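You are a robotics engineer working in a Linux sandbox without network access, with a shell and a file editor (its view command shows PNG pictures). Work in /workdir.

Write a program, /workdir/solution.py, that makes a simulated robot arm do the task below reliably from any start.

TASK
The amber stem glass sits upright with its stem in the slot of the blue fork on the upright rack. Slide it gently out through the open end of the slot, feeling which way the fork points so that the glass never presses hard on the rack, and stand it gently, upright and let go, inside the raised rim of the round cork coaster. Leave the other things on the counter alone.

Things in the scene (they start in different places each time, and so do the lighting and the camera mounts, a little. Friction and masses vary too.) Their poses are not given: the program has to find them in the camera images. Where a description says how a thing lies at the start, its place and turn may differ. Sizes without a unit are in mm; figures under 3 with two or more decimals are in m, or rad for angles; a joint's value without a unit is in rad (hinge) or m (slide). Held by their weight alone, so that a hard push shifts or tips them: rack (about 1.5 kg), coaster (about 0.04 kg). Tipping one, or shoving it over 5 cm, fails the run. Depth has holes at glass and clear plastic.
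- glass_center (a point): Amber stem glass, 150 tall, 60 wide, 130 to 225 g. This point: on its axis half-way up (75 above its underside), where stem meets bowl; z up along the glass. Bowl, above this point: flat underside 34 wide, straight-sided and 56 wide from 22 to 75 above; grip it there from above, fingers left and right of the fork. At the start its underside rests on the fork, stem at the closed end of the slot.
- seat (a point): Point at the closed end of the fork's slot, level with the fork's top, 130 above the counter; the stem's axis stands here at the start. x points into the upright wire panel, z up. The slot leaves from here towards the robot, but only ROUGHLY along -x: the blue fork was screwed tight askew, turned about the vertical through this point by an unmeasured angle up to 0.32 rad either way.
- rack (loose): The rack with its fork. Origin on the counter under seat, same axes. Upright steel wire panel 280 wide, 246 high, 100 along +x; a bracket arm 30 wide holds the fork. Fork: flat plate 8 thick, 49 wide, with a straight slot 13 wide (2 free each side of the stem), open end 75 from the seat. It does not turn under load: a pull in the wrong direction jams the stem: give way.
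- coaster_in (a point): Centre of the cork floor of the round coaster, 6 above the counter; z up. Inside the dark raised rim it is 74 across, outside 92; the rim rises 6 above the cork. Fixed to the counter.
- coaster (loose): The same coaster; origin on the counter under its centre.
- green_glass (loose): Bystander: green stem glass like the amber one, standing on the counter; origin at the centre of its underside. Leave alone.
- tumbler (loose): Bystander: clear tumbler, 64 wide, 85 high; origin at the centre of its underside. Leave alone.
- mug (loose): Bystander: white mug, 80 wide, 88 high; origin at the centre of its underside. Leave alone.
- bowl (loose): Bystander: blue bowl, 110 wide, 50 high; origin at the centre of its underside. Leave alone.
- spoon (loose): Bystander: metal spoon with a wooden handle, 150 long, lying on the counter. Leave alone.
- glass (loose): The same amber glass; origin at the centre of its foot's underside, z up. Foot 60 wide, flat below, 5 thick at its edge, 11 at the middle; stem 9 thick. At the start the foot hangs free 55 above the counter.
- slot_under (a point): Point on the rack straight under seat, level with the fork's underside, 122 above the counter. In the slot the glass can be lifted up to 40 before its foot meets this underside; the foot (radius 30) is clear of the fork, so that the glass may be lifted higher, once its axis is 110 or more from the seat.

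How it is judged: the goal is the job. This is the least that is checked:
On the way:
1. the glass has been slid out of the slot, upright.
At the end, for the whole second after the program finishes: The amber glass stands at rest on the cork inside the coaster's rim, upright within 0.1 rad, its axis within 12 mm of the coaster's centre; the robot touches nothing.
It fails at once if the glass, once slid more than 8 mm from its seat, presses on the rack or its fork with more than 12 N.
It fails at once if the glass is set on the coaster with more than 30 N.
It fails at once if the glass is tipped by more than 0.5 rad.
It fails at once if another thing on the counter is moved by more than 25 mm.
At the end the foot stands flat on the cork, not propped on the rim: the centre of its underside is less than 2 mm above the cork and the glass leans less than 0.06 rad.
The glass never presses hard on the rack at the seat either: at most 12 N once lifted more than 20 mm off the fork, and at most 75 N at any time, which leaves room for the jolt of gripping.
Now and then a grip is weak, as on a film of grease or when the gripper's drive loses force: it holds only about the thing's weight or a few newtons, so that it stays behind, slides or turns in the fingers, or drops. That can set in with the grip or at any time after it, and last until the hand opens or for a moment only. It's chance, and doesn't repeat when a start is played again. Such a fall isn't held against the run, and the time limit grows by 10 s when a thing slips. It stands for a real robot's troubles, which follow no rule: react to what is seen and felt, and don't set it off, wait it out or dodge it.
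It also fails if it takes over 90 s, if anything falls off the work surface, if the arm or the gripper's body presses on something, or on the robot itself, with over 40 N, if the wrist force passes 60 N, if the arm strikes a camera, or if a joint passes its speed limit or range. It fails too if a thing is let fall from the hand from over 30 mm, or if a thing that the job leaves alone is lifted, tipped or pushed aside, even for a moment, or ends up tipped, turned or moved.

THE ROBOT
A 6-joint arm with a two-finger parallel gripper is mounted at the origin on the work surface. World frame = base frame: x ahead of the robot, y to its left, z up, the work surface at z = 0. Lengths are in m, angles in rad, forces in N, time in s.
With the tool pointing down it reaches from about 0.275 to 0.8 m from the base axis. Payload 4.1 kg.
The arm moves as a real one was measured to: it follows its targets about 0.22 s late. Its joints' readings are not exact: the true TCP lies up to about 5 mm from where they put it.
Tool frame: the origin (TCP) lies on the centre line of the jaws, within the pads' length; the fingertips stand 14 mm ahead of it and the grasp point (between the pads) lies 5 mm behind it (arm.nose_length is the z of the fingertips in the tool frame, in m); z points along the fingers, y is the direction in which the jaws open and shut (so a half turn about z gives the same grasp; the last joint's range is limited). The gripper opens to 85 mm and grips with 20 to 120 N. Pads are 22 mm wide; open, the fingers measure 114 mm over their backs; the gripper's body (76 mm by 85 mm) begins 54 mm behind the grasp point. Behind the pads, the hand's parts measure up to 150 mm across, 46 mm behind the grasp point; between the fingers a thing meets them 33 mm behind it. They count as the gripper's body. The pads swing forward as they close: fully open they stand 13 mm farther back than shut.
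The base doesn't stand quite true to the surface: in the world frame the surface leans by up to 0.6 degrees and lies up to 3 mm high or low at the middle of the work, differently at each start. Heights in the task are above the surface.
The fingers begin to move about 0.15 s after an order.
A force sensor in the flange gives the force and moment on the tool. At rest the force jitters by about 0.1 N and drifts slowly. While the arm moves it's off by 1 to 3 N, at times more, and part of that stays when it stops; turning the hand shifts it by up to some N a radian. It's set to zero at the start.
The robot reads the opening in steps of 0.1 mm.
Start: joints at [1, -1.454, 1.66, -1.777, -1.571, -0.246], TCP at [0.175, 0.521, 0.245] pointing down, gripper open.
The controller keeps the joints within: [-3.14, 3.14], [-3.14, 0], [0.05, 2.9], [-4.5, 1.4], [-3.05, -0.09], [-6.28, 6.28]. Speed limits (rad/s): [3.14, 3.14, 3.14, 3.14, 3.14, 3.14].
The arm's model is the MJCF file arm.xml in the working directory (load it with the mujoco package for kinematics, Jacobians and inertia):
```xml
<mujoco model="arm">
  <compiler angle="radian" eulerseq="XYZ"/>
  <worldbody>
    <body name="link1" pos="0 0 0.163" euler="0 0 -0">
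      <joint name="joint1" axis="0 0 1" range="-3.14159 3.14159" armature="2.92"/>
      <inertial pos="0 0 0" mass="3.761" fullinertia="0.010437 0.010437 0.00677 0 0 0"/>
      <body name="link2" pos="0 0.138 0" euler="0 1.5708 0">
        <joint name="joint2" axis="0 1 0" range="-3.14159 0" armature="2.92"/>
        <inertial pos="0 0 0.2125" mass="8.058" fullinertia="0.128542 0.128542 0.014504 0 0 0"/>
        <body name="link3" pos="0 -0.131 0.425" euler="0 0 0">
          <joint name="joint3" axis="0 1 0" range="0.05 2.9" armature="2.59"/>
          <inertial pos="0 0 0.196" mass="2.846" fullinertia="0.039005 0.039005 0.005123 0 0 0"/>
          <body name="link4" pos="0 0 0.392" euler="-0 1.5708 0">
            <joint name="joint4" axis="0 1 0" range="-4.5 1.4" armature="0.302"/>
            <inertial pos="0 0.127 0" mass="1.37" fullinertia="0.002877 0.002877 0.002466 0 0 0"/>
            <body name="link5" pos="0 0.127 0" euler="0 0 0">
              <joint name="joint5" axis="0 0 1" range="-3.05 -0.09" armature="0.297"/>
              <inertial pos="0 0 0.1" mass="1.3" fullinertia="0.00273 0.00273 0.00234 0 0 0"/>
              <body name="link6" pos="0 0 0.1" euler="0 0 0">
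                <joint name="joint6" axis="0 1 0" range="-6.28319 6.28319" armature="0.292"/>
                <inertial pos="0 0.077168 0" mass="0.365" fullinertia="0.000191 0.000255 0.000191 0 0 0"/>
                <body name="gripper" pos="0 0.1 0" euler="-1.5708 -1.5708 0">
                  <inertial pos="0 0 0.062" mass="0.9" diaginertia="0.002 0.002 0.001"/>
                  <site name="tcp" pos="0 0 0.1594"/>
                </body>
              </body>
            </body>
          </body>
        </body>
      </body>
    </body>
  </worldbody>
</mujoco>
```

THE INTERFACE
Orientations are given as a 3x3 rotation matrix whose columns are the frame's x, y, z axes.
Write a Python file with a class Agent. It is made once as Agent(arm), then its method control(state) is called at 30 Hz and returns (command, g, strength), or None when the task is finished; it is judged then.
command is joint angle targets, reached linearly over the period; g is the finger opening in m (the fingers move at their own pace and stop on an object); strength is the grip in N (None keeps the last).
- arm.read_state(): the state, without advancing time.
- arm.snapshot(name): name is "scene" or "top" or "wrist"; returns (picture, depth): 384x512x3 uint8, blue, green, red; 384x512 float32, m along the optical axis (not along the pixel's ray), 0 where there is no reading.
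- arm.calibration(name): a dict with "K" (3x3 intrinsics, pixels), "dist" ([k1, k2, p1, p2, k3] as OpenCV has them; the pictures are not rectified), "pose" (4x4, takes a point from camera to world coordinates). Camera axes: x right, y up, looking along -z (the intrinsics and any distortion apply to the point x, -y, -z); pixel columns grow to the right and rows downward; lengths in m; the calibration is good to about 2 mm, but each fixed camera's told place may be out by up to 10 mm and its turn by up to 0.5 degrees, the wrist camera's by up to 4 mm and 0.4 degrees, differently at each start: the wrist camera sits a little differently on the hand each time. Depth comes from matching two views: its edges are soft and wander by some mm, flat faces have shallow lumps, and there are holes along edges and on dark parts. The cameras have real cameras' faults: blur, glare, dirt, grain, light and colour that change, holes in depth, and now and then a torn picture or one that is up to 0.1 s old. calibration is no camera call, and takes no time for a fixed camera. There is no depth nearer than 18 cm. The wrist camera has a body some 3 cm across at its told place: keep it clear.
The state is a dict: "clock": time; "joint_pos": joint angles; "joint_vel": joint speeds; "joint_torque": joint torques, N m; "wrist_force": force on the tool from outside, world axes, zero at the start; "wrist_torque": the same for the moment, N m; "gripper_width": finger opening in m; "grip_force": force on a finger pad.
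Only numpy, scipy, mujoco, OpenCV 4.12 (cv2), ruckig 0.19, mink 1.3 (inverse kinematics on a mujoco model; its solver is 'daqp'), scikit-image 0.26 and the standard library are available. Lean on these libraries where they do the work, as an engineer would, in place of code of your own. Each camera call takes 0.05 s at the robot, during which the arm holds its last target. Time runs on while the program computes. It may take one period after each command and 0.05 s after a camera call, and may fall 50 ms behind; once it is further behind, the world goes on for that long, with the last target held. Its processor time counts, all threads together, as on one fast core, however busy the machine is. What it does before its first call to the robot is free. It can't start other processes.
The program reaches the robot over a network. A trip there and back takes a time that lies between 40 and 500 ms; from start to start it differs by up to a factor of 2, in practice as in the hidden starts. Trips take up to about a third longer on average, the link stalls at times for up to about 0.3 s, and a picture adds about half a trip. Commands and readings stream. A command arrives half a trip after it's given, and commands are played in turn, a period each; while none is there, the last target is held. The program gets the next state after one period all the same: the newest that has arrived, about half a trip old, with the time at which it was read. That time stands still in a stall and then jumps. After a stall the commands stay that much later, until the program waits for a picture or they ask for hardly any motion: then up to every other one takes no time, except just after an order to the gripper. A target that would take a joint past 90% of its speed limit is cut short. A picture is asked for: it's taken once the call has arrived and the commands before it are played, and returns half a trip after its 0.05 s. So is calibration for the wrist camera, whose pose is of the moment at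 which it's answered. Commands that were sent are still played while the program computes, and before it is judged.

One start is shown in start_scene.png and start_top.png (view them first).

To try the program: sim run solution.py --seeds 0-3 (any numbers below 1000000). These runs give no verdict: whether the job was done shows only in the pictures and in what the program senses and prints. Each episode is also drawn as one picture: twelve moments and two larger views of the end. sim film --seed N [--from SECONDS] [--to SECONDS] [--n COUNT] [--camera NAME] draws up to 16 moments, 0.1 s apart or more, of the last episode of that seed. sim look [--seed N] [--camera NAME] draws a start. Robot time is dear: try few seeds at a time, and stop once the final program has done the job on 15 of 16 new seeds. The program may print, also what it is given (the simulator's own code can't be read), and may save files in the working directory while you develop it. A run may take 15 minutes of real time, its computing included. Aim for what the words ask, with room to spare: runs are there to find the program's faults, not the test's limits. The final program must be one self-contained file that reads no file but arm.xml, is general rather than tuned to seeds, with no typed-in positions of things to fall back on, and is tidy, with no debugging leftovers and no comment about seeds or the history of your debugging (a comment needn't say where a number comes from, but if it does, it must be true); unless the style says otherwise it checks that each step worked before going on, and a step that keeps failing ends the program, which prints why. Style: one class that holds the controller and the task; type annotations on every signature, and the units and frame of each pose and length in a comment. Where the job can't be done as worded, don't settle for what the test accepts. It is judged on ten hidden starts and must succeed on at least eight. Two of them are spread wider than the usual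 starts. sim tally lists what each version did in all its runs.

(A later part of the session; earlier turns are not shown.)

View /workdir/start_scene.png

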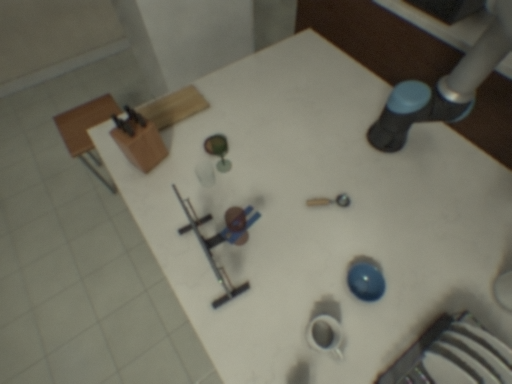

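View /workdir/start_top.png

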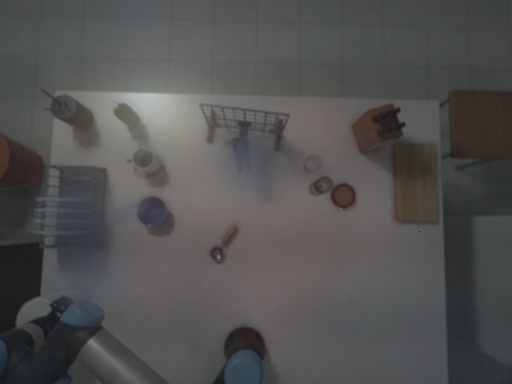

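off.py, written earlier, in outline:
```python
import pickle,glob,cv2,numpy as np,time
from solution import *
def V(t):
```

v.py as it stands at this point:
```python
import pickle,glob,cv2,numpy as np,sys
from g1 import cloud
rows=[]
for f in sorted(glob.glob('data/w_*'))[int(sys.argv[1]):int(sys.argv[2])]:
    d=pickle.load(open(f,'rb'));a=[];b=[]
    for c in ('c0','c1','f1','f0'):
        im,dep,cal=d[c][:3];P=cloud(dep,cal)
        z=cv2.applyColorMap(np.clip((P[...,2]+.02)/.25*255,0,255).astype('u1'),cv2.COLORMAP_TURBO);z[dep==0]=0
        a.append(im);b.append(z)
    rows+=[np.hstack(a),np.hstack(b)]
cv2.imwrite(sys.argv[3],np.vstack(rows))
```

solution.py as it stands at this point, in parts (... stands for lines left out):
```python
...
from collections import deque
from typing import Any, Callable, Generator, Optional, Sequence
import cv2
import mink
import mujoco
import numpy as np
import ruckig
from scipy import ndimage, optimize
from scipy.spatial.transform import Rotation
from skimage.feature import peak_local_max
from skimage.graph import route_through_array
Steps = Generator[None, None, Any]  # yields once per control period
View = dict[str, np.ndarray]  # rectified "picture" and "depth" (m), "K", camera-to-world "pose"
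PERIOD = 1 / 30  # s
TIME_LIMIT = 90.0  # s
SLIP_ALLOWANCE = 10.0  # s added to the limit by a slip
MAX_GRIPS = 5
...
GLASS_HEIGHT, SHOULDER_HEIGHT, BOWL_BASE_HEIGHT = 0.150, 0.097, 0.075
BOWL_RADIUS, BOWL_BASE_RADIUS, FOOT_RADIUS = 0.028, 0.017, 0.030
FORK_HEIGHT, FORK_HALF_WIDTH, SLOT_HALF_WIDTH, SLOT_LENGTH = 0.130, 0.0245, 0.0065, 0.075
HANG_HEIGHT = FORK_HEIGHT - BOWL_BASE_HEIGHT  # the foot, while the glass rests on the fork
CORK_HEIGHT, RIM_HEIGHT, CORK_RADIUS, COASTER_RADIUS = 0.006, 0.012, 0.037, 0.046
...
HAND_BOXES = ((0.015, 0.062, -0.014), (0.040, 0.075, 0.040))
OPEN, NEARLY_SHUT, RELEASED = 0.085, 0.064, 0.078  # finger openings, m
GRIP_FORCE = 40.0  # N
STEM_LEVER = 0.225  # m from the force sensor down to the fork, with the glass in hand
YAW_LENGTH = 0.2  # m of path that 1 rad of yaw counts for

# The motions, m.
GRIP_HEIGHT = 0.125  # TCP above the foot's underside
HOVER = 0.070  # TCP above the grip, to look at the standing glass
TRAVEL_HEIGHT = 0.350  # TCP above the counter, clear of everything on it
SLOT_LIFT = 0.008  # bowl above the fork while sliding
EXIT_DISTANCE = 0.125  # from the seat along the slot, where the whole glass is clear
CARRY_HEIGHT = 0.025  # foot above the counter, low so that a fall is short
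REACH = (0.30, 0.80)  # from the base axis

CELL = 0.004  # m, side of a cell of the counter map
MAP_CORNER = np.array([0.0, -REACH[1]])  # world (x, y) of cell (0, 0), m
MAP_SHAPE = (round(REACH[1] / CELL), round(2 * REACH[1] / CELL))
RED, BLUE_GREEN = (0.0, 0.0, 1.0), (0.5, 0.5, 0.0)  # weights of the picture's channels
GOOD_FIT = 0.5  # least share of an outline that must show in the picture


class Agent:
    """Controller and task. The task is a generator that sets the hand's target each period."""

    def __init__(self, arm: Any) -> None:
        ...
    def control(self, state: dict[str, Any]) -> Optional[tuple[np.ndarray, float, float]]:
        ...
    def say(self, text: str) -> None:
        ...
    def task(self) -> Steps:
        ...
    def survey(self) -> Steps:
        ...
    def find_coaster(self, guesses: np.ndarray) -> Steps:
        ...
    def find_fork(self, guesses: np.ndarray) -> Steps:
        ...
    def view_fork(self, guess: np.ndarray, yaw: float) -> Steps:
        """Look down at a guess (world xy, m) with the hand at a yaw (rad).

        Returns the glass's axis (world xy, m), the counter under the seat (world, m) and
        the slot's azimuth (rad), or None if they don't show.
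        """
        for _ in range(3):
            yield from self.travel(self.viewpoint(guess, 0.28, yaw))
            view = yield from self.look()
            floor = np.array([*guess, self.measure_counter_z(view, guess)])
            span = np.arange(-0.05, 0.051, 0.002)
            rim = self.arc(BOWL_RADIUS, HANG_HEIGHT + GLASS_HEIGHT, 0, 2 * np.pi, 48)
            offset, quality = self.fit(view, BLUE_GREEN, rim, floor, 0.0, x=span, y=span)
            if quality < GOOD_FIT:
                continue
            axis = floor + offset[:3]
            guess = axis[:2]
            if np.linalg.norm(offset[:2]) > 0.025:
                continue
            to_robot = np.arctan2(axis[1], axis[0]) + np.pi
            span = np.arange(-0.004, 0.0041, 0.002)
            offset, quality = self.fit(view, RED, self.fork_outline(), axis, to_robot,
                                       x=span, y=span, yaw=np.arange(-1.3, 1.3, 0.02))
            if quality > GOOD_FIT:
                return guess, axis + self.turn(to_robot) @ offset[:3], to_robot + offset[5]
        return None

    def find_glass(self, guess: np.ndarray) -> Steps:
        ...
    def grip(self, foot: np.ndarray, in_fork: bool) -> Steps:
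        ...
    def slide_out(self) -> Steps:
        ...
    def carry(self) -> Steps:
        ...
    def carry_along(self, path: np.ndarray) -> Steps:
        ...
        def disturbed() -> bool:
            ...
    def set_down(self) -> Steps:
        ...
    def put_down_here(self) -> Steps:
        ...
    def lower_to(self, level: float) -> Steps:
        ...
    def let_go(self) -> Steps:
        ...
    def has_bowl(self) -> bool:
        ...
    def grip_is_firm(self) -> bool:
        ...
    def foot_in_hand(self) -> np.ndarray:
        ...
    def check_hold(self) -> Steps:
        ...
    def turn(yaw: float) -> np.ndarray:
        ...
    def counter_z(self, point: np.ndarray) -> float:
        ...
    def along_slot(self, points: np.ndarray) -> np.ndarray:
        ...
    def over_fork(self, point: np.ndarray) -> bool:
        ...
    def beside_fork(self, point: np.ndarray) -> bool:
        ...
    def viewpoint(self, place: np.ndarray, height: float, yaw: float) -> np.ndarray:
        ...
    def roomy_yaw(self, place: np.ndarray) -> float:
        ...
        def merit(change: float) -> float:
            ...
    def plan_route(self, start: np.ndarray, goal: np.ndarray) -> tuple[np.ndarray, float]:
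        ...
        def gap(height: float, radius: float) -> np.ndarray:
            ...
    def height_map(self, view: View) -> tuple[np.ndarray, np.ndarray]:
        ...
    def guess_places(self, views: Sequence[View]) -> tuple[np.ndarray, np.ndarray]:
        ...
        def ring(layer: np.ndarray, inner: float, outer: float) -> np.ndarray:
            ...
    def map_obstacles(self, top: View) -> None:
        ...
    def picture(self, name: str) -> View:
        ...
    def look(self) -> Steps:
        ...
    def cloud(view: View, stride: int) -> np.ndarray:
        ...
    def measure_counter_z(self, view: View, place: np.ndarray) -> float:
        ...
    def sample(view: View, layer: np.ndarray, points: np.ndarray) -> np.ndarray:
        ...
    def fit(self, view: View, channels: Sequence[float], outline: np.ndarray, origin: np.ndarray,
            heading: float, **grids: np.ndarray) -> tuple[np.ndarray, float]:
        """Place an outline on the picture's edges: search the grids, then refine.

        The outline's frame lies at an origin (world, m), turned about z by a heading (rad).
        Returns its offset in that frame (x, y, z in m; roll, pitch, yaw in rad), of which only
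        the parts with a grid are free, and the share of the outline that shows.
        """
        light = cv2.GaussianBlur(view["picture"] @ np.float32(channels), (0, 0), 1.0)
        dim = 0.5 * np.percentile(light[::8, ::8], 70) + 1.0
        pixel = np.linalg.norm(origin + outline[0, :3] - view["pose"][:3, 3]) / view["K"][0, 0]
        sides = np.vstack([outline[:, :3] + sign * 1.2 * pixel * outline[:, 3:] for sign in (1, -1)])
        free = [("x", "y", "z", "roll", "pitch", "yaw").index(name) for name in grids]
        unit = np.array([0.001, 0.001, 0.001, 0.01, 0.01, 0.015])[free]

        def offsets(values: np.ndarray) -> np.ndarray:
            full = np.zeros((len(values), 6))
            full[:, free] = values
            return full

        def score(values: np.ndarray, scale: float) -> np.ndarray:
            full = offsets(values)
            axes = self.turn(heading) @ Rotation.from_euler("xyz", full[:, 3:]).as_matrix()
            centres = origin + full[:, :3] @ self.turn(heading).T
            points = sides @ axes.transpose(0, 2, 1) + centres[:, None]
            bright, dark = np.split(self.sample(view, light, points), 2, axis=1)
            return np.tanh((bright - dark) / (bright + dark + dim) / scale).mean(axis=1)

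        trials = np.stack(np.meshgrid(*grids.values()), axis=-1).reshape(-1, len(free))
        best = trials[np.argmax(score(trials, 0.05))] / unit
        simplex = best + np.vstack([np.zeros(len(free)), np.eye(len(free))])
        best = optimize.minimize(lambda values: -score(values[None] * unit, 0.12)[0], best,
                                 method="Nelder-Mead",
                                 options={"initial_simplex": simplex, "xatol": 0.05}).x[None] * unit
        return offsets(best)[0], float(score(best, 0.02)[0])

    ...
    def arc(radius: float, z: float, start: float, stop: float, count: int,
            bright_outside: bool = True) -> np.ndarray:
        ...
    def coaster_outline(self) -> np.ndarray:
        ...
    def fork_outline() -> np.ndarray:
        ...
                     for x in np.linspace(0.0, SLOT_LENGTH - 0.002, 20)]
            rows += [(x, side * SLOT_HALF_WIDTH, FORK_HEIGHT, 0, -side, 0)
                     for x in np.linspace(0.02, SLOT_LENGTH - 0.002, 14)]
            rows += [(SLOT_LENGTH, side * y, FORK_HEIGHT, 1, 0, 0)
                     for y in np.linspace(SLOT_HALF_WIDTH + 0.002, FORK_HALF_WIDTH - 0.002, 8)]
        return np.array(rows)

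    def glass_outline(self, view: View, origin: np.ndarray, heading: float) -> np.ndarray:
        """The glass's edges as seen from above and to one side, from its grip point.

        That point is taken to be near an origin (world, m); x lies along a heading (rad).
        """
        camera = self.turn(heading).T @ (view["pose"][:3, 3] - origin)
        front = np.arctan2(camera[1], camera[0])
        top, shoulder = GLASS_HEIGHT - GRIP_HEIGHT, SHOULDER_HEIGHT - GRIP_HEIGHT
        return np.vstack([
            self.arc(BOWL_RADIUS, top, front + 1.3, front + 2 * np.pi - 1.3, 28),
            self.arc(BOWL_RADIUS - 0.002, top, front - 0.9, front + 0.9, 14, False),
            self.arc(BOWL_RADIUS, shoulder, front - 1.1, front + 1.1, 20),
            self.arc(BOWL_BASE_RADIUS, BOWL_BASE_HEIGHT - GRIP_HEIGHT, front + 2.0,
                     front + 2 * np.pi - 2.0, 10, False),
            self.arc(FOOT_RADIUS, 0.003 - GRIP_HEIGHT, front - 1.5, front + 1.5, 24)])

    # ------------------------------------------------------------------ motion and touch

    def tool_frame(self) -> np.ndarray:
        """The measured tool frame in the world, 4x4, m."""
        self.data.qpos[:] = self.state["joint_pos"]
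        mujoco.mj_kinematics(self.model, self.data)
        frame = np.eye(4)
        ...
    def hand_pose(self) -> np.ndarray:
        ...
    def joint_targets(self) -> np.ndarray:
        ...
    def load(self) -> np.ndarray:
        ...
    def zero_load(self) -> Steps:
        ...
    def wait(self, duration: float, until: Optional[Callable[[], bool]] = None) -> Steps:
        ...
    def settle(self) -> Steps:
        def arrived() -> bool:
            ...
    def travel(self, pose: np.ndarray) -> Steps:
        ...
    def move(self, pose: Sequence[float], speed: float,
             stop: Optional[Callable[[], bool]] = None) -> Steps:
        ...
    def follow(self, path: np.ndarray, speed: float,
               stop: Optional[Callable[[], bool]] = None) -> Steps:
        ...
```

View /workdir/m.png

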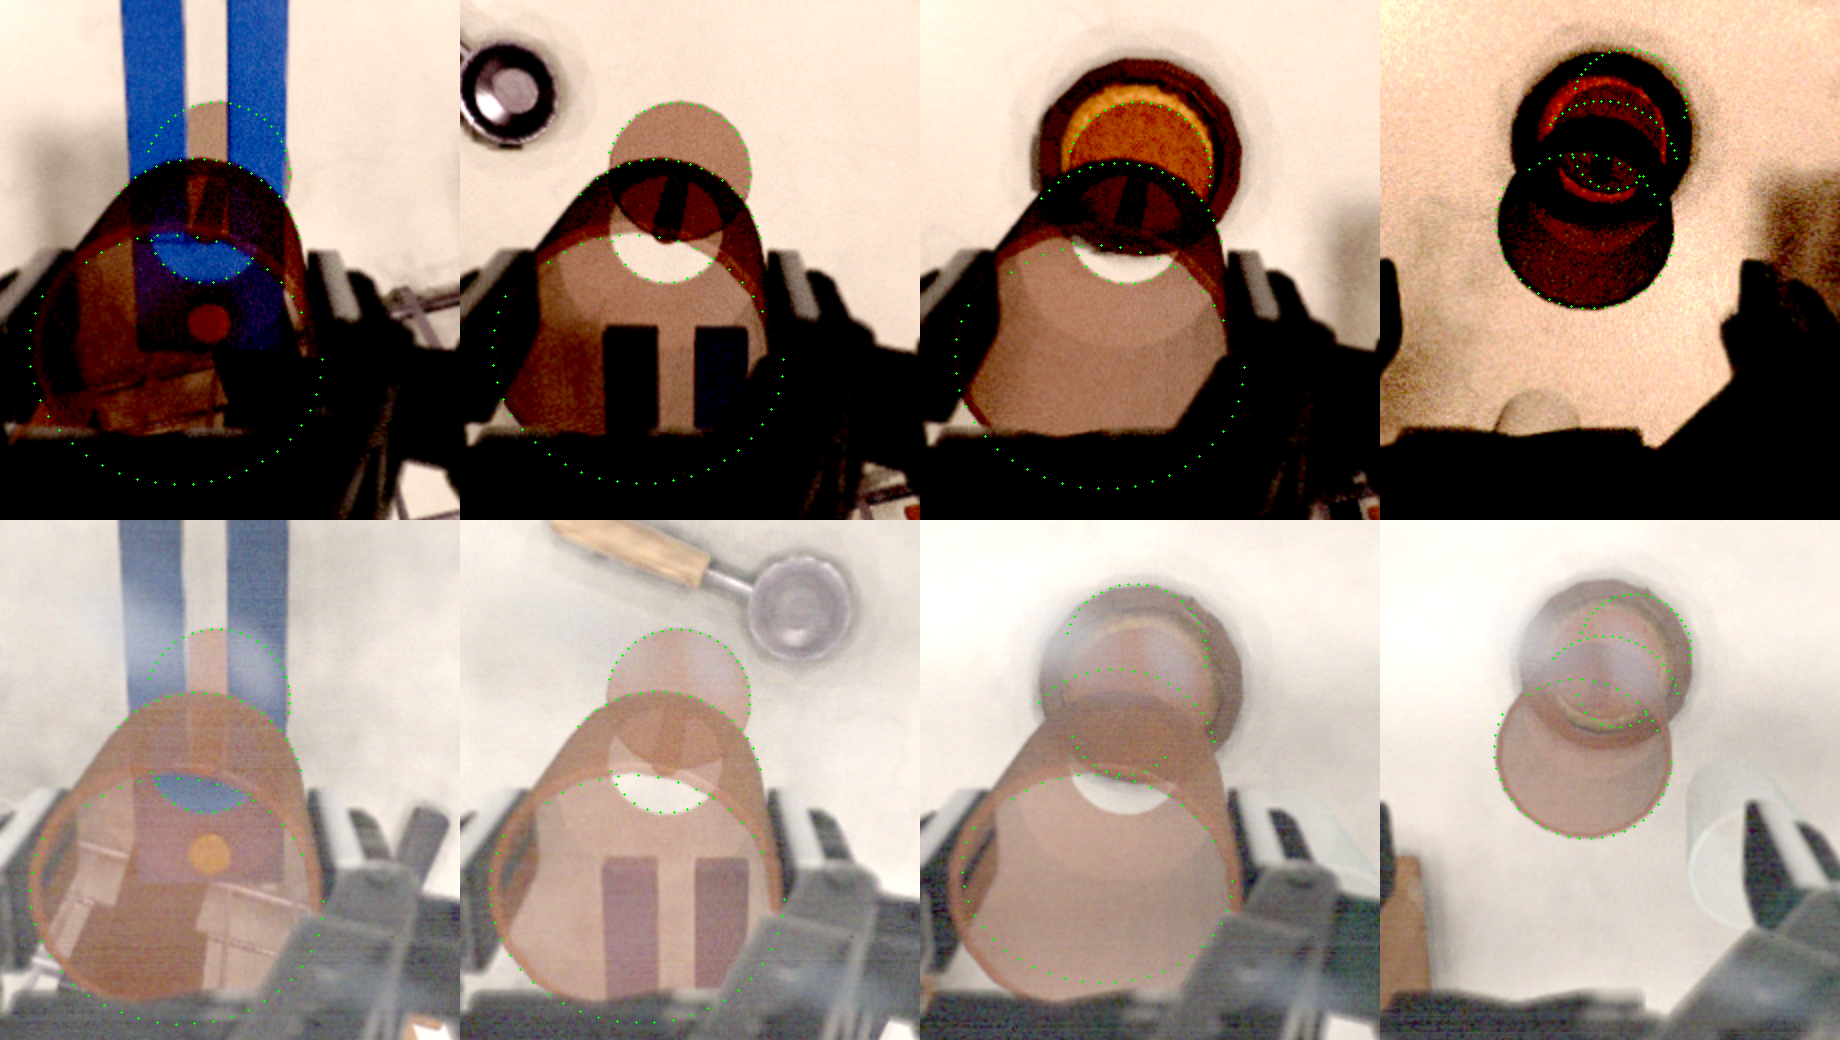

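```bash
cd /workdir; cat > v.py <<'E'
from off import *
rows=[]
for f in sorted(glob.glob('data/x_*')):
    d=pickle.load(open(f,'rb'));r=[]
    for n in('h1','h2','h3','e0'):
        v=V(d[n]);im=v['picture'];im=(np.clip(im/np.percentile(im,90),0,1)**.6*255);im[v['depth']==0]*=(1,.4,1);r.append(cv2.resize(im.astype('u1'),None,fx=2,fy=2)[200:720,260:720])
    rows.append(np.hstack(r))
cv2.imwrite('m.png',np.vstack(rows))
E
python v.py
```

View /workdir/m.png

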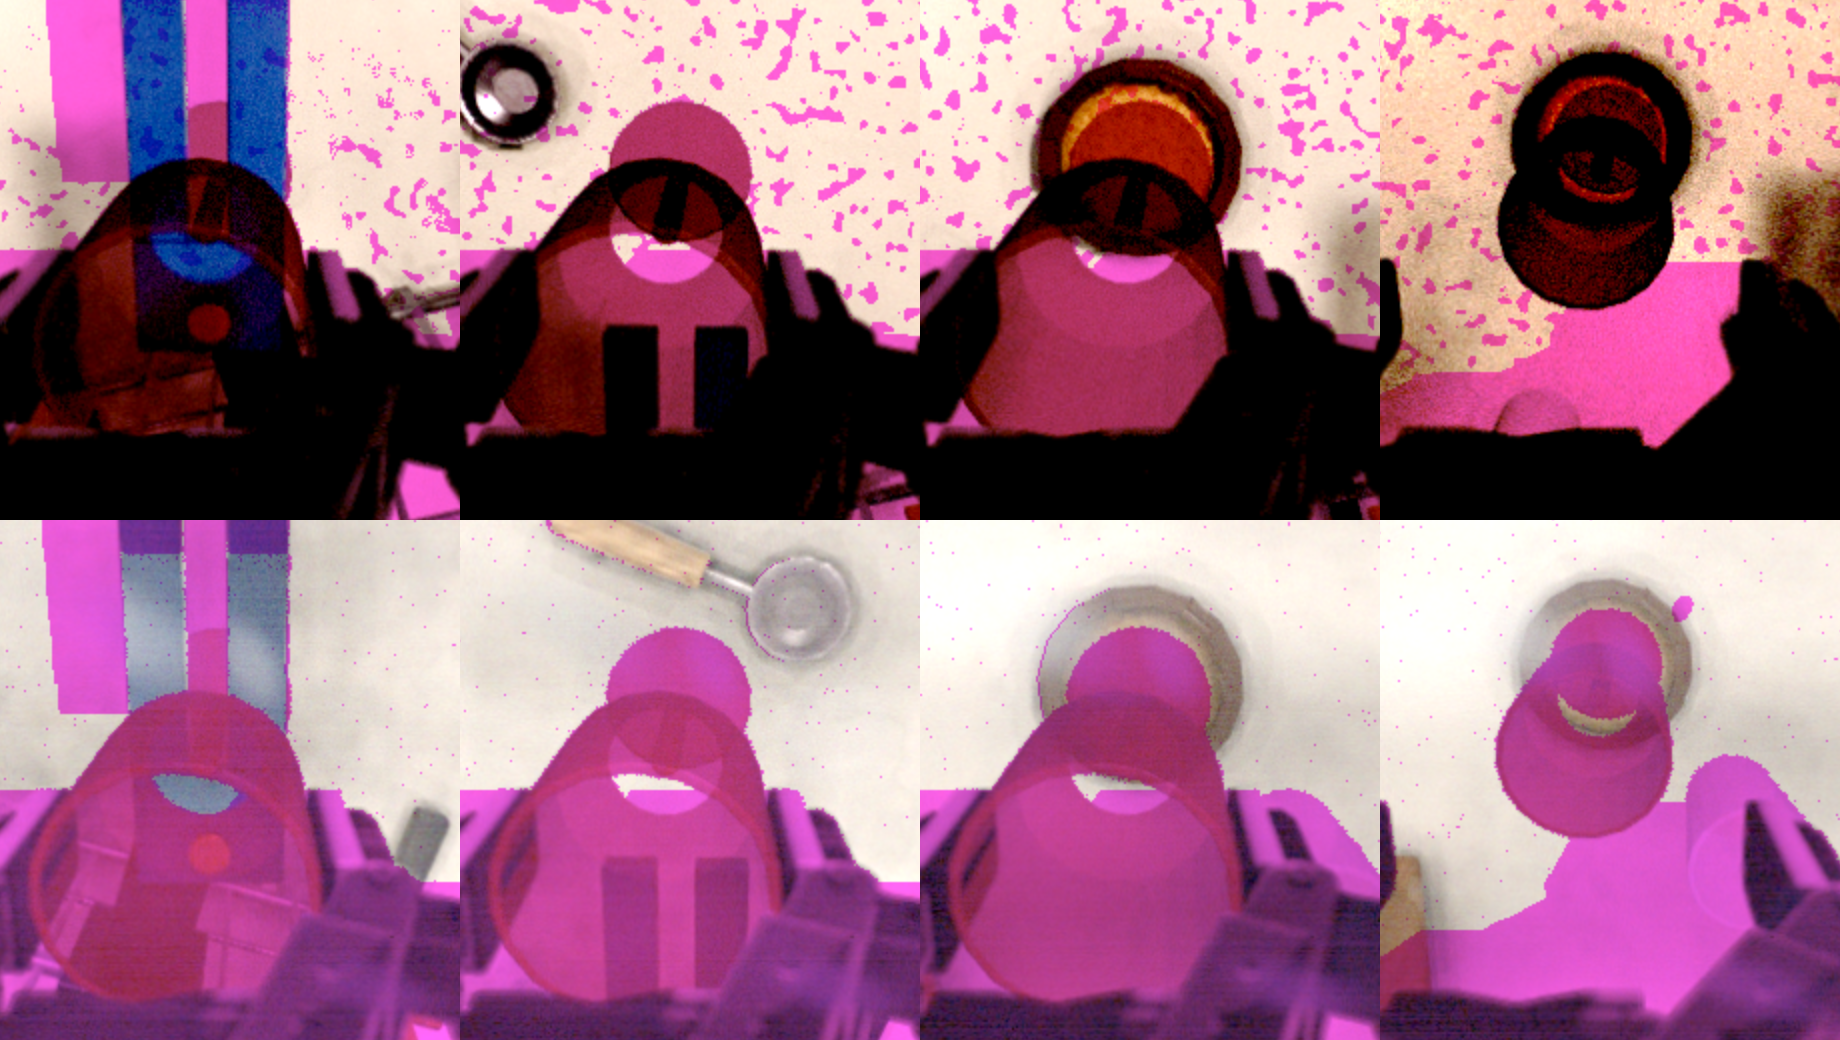

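```bash
cd /workdir; cat > ed.py <<'E'
s=open('solution.py').read()
def R(a,b,n=1):
    global s
    assert s.count(a)>=1,a
    s=s.replace(a,b)
R('''RED, BLUE_GREEN = (0.0, 0.0, 1.0), (0.5, 0.5, 0.0)  # weights of the picture's channels
''','''# Weights of blue, green, red and "has depth" that make a thing darker than its surroundings.
OPAQUE, AMBER = (0.0, 0.0, 1.0, 0.0), (0.5, 0.5, 0.0, 0.8)
''')
R('BLUE_GREEN','AMBER');R(', RED,',', OPAQUE,')
R('''        light = cv2.GaussianBlur(view["picture"] @ np.float32(channels), (0, 0), 1.0)
        dim = 0.5 * np.percentile(light[::8, ::8], 70) + 1.0
''','''        light = view["picture"] @ np.float32(channels[:3])
        light /= np.percentile(light[::8, ::8], 70) + 1.0
        solid = cv2.morphologyEx(np.float32(view["depth"] > 0), cv2.MORPH_CLOSE,
                                 cv2.getStructuringElement(cv2.MORPH_ELLIPSE, (9, 9)))
        light = cv2.GaussianBlur(light + channels[3] * solid, (0, 0), 1.0)
''')
R('(bright + dark + dim)','(bright + dark + 0.5)')
R('CARRY_HEIGHT = 0.025','CARRY_HEIGHT = 0.027')
a=s.index('    def glass_outline');b=s.index('    # ------------------------------------------------------------------ motion and touch')
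s=s[:a]+'''    def glass_outline(self, view: View, origin: np.ndarray, heading: float,
                      in_hand: bool = False) -> np.ndarray:
        """The glass's edges as seen from above and to one side, from its grip point.

        That point is taken to be near an origin (world, m); x lies along a heading (rad).
        """
        camera = self.turn(heading).T @ (view["pose"][:3, 3] - origin)
        front = np.arctan2(camera[1], camera[0])
        back = front + np.pi
        top, shoulder = GLASS_HEIGHT - GRIP_HEIGHT, SHOULDER_HEIGHT - GRIP_HEIGHT
        arcs = [self.arc(BOWL_RADIUS, shoulder, front - 1.1, front + 1.1, 20),
                self.arc(FOOT_RADIUS, 0.003 - GRIP_HEIGHT, front - 1.4, front + 1.4, 20)]
        if in_hand:  # the hand hides the back of the rim
            arcs += [self.arc(BOWL_RADIUS - 0.002, top, front - 1.0, front + 1.0, 16, False),
                     self.arc(BOWL_BASE_RADIUS, BOWL_BASE_HEIGHT - GRIP_HEIGHT,
                              back - 1.0, back + 1.0, 16, False)]
        else:
            arcs += [self.arc(BOWL_RADIUS, top, back - 1.9, back + 1.9, 40)]
        return np.vstack(arcs)

'''+s[b:]
open('solution.py','w').write(s)
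E
python ed.py; cat > v.py <<'E'
from off import *
rows=[]
for f in sorted(glob.glob('data/x_*')):
        d=pickle.load(open(f,'rb'));r=[];ref=np.zeros(3)
        for n in('h0','h1','h2','h3','h4'):
            v=V(d[n]);h=d[n][4][3];o=d[n][3][:3,3]+A.turn(h)@ref;ol=A.glass_outline(v,o,h,True);sp=np.arange(-.006,.0061,.001);t=time.time()
            if n=='h0': off,q=A.fit(v,AMBER,ol,o,h,x=sp,y=sp);ref=off[:3]
            else: off,q=A.fit(v,AMBER,ol,o,h,z=np.arange(-.036,.005,.002),pitch=np.arange(-.3,.31,.01))
            print(' ',n,off,q,time.time()-t)
            if n in('h1','h2','h3'): r.append(draw(v,ol,o,h,off))
        v=V(d['e0']);o=d['h4'][3][:3,3];ol=A.glass_outline(v,o,h);sp=np.arange(-.004,.0041,.002);ti=np.arange(-.18,.181,.03)
        print(A.fit(v,AMBER,ol,o,h,x=np.arange(-.07,.07,.003),y=np.arange(-.07,.07,.003)))
        off,q=A.fit(v,AMBER,ol,o,h,x=sp,y=sp,roll=ti,pitch=ti);print('  e0',off,q);r.append(draw(v,ol,o,h,off));rows.append(np.hstack(r))
for f in sorted(glob.glob('data/w_*')):
    d=pickle.load(open(f,'rb'));v=V(d['f1']);p=d['f1'][4];sp=np.arange(-.07,.07,.003)
    for hh in(0,.055):
        o=np.r_[p[:2],A.measure_counter_z(v,p[:2])+.125+hh];print(hh,A.fit(v,AMBER,A.glass_outline(v,o,p[3]),o,p[3],x=sp,y=sp))
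cv2.imwrite('m.png',np.vstack(rows))
E
sed -i 's/BLUE_GREEN/AMBER/g;s/RED/OPAQUE/' off.py; python v.py
```

View /workdir/m.png

```text
  h0 [ 0.0027 -0.0018  0.      0.      0.      0.    ] 0.8245975375175476 0.10187673568725586
  h1 [ 0.      0.     -0.      0.     -0.0072  0.    ] 0.8326609134674072 0.1866898536682129
  h2 [ 0.      0.     -0.0007  0.     -0.0026  0.    ] 0.9866816401481628 0.04141998291015625
  h3 [ 0.      0.     -0.0012  0.     -0.0011  0.    ] 0.9843612313270569 0.03973197937011719
  h4 [ 0.      0.     -0.0012  0.     -0.0058  0.    ] 0.7990200519561768 0.05120968818664551
(array([ 0.0027, -0.0022,  0.    ,  0.    ,  0.    ,  0.    ]), 0.8423096537590027)
  e0 [ 0.0035 -0.0023  0.     -0.0078  0.0081  0.    ] 0.8453811407089233
  h0 [-0.0008 -0.0018  0.      0.      0.      0.    ] 0.6834983229637146 0.013961076736450195
  h1 [ 0.      0.     -0.0004  0.     -0.012   0.    ] 0.7714130282402039 0.04148459434509277
  h2 [ 0.      0.      0.0001  0.     -0.0111  0.    ] 0.9760427474975586 0.03346371650695801
  h3 [ 0.      0.      0.0001  0.     -0.0115  0.    ] 0.9456879496574402 0.03351259231567383
  h4 [ 0.      0.     -0.0001  0.     -0.0103  0.    ] 0.8749278783798218 0.19587397575378418
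(array([ 0.    , -0.0015,  0.    ,  0.    ,  0.    ,  0.    ]), 0.8661349415779114)
  e0 [ 0.0001 -0.0016  0.     -0.0044  0.0022  0.    ] 0.8591758012771606
0 (array([-0.0207,  0.0004,  0.    ,  0.    ,  0.    ,  0.    ]), 0.5832247138023376)
0.055 (array([-0.0108, -0.0047,  0.    ,  0.    ,  0.    ,  0.    ]), 0.8559166193008423)
0 (array([-0.0253, -0.0031,  0.    ,  0.    ,  0.    ,  0.    ]), 0.48002147674560547)
0.055 (array([-0.0113,  0.    ,  0.    ,  0.    ,  0.    ,  0.    ]), 0.8625866174697876)
0 (array([-0.0546,  0.0254,  0.    ,  0.    ,  0.    ,  0.    ]), 0.4521353244781494)
0.055 (array([-0.0241,  0.0123,  0.    ,  0.    ,  0.    ,  0.    ]), 0.799553394317627)
0 (array([-0.042 , -0.0013,  0.    ,  0.    ,  0.    ,  0.    ]), 0.47171202301979065)
0.055 (array([-0.0208,  0.0022,  0.    ,  0.    ,  0.    ,  0.    ]), 0.8042885065078735)
```

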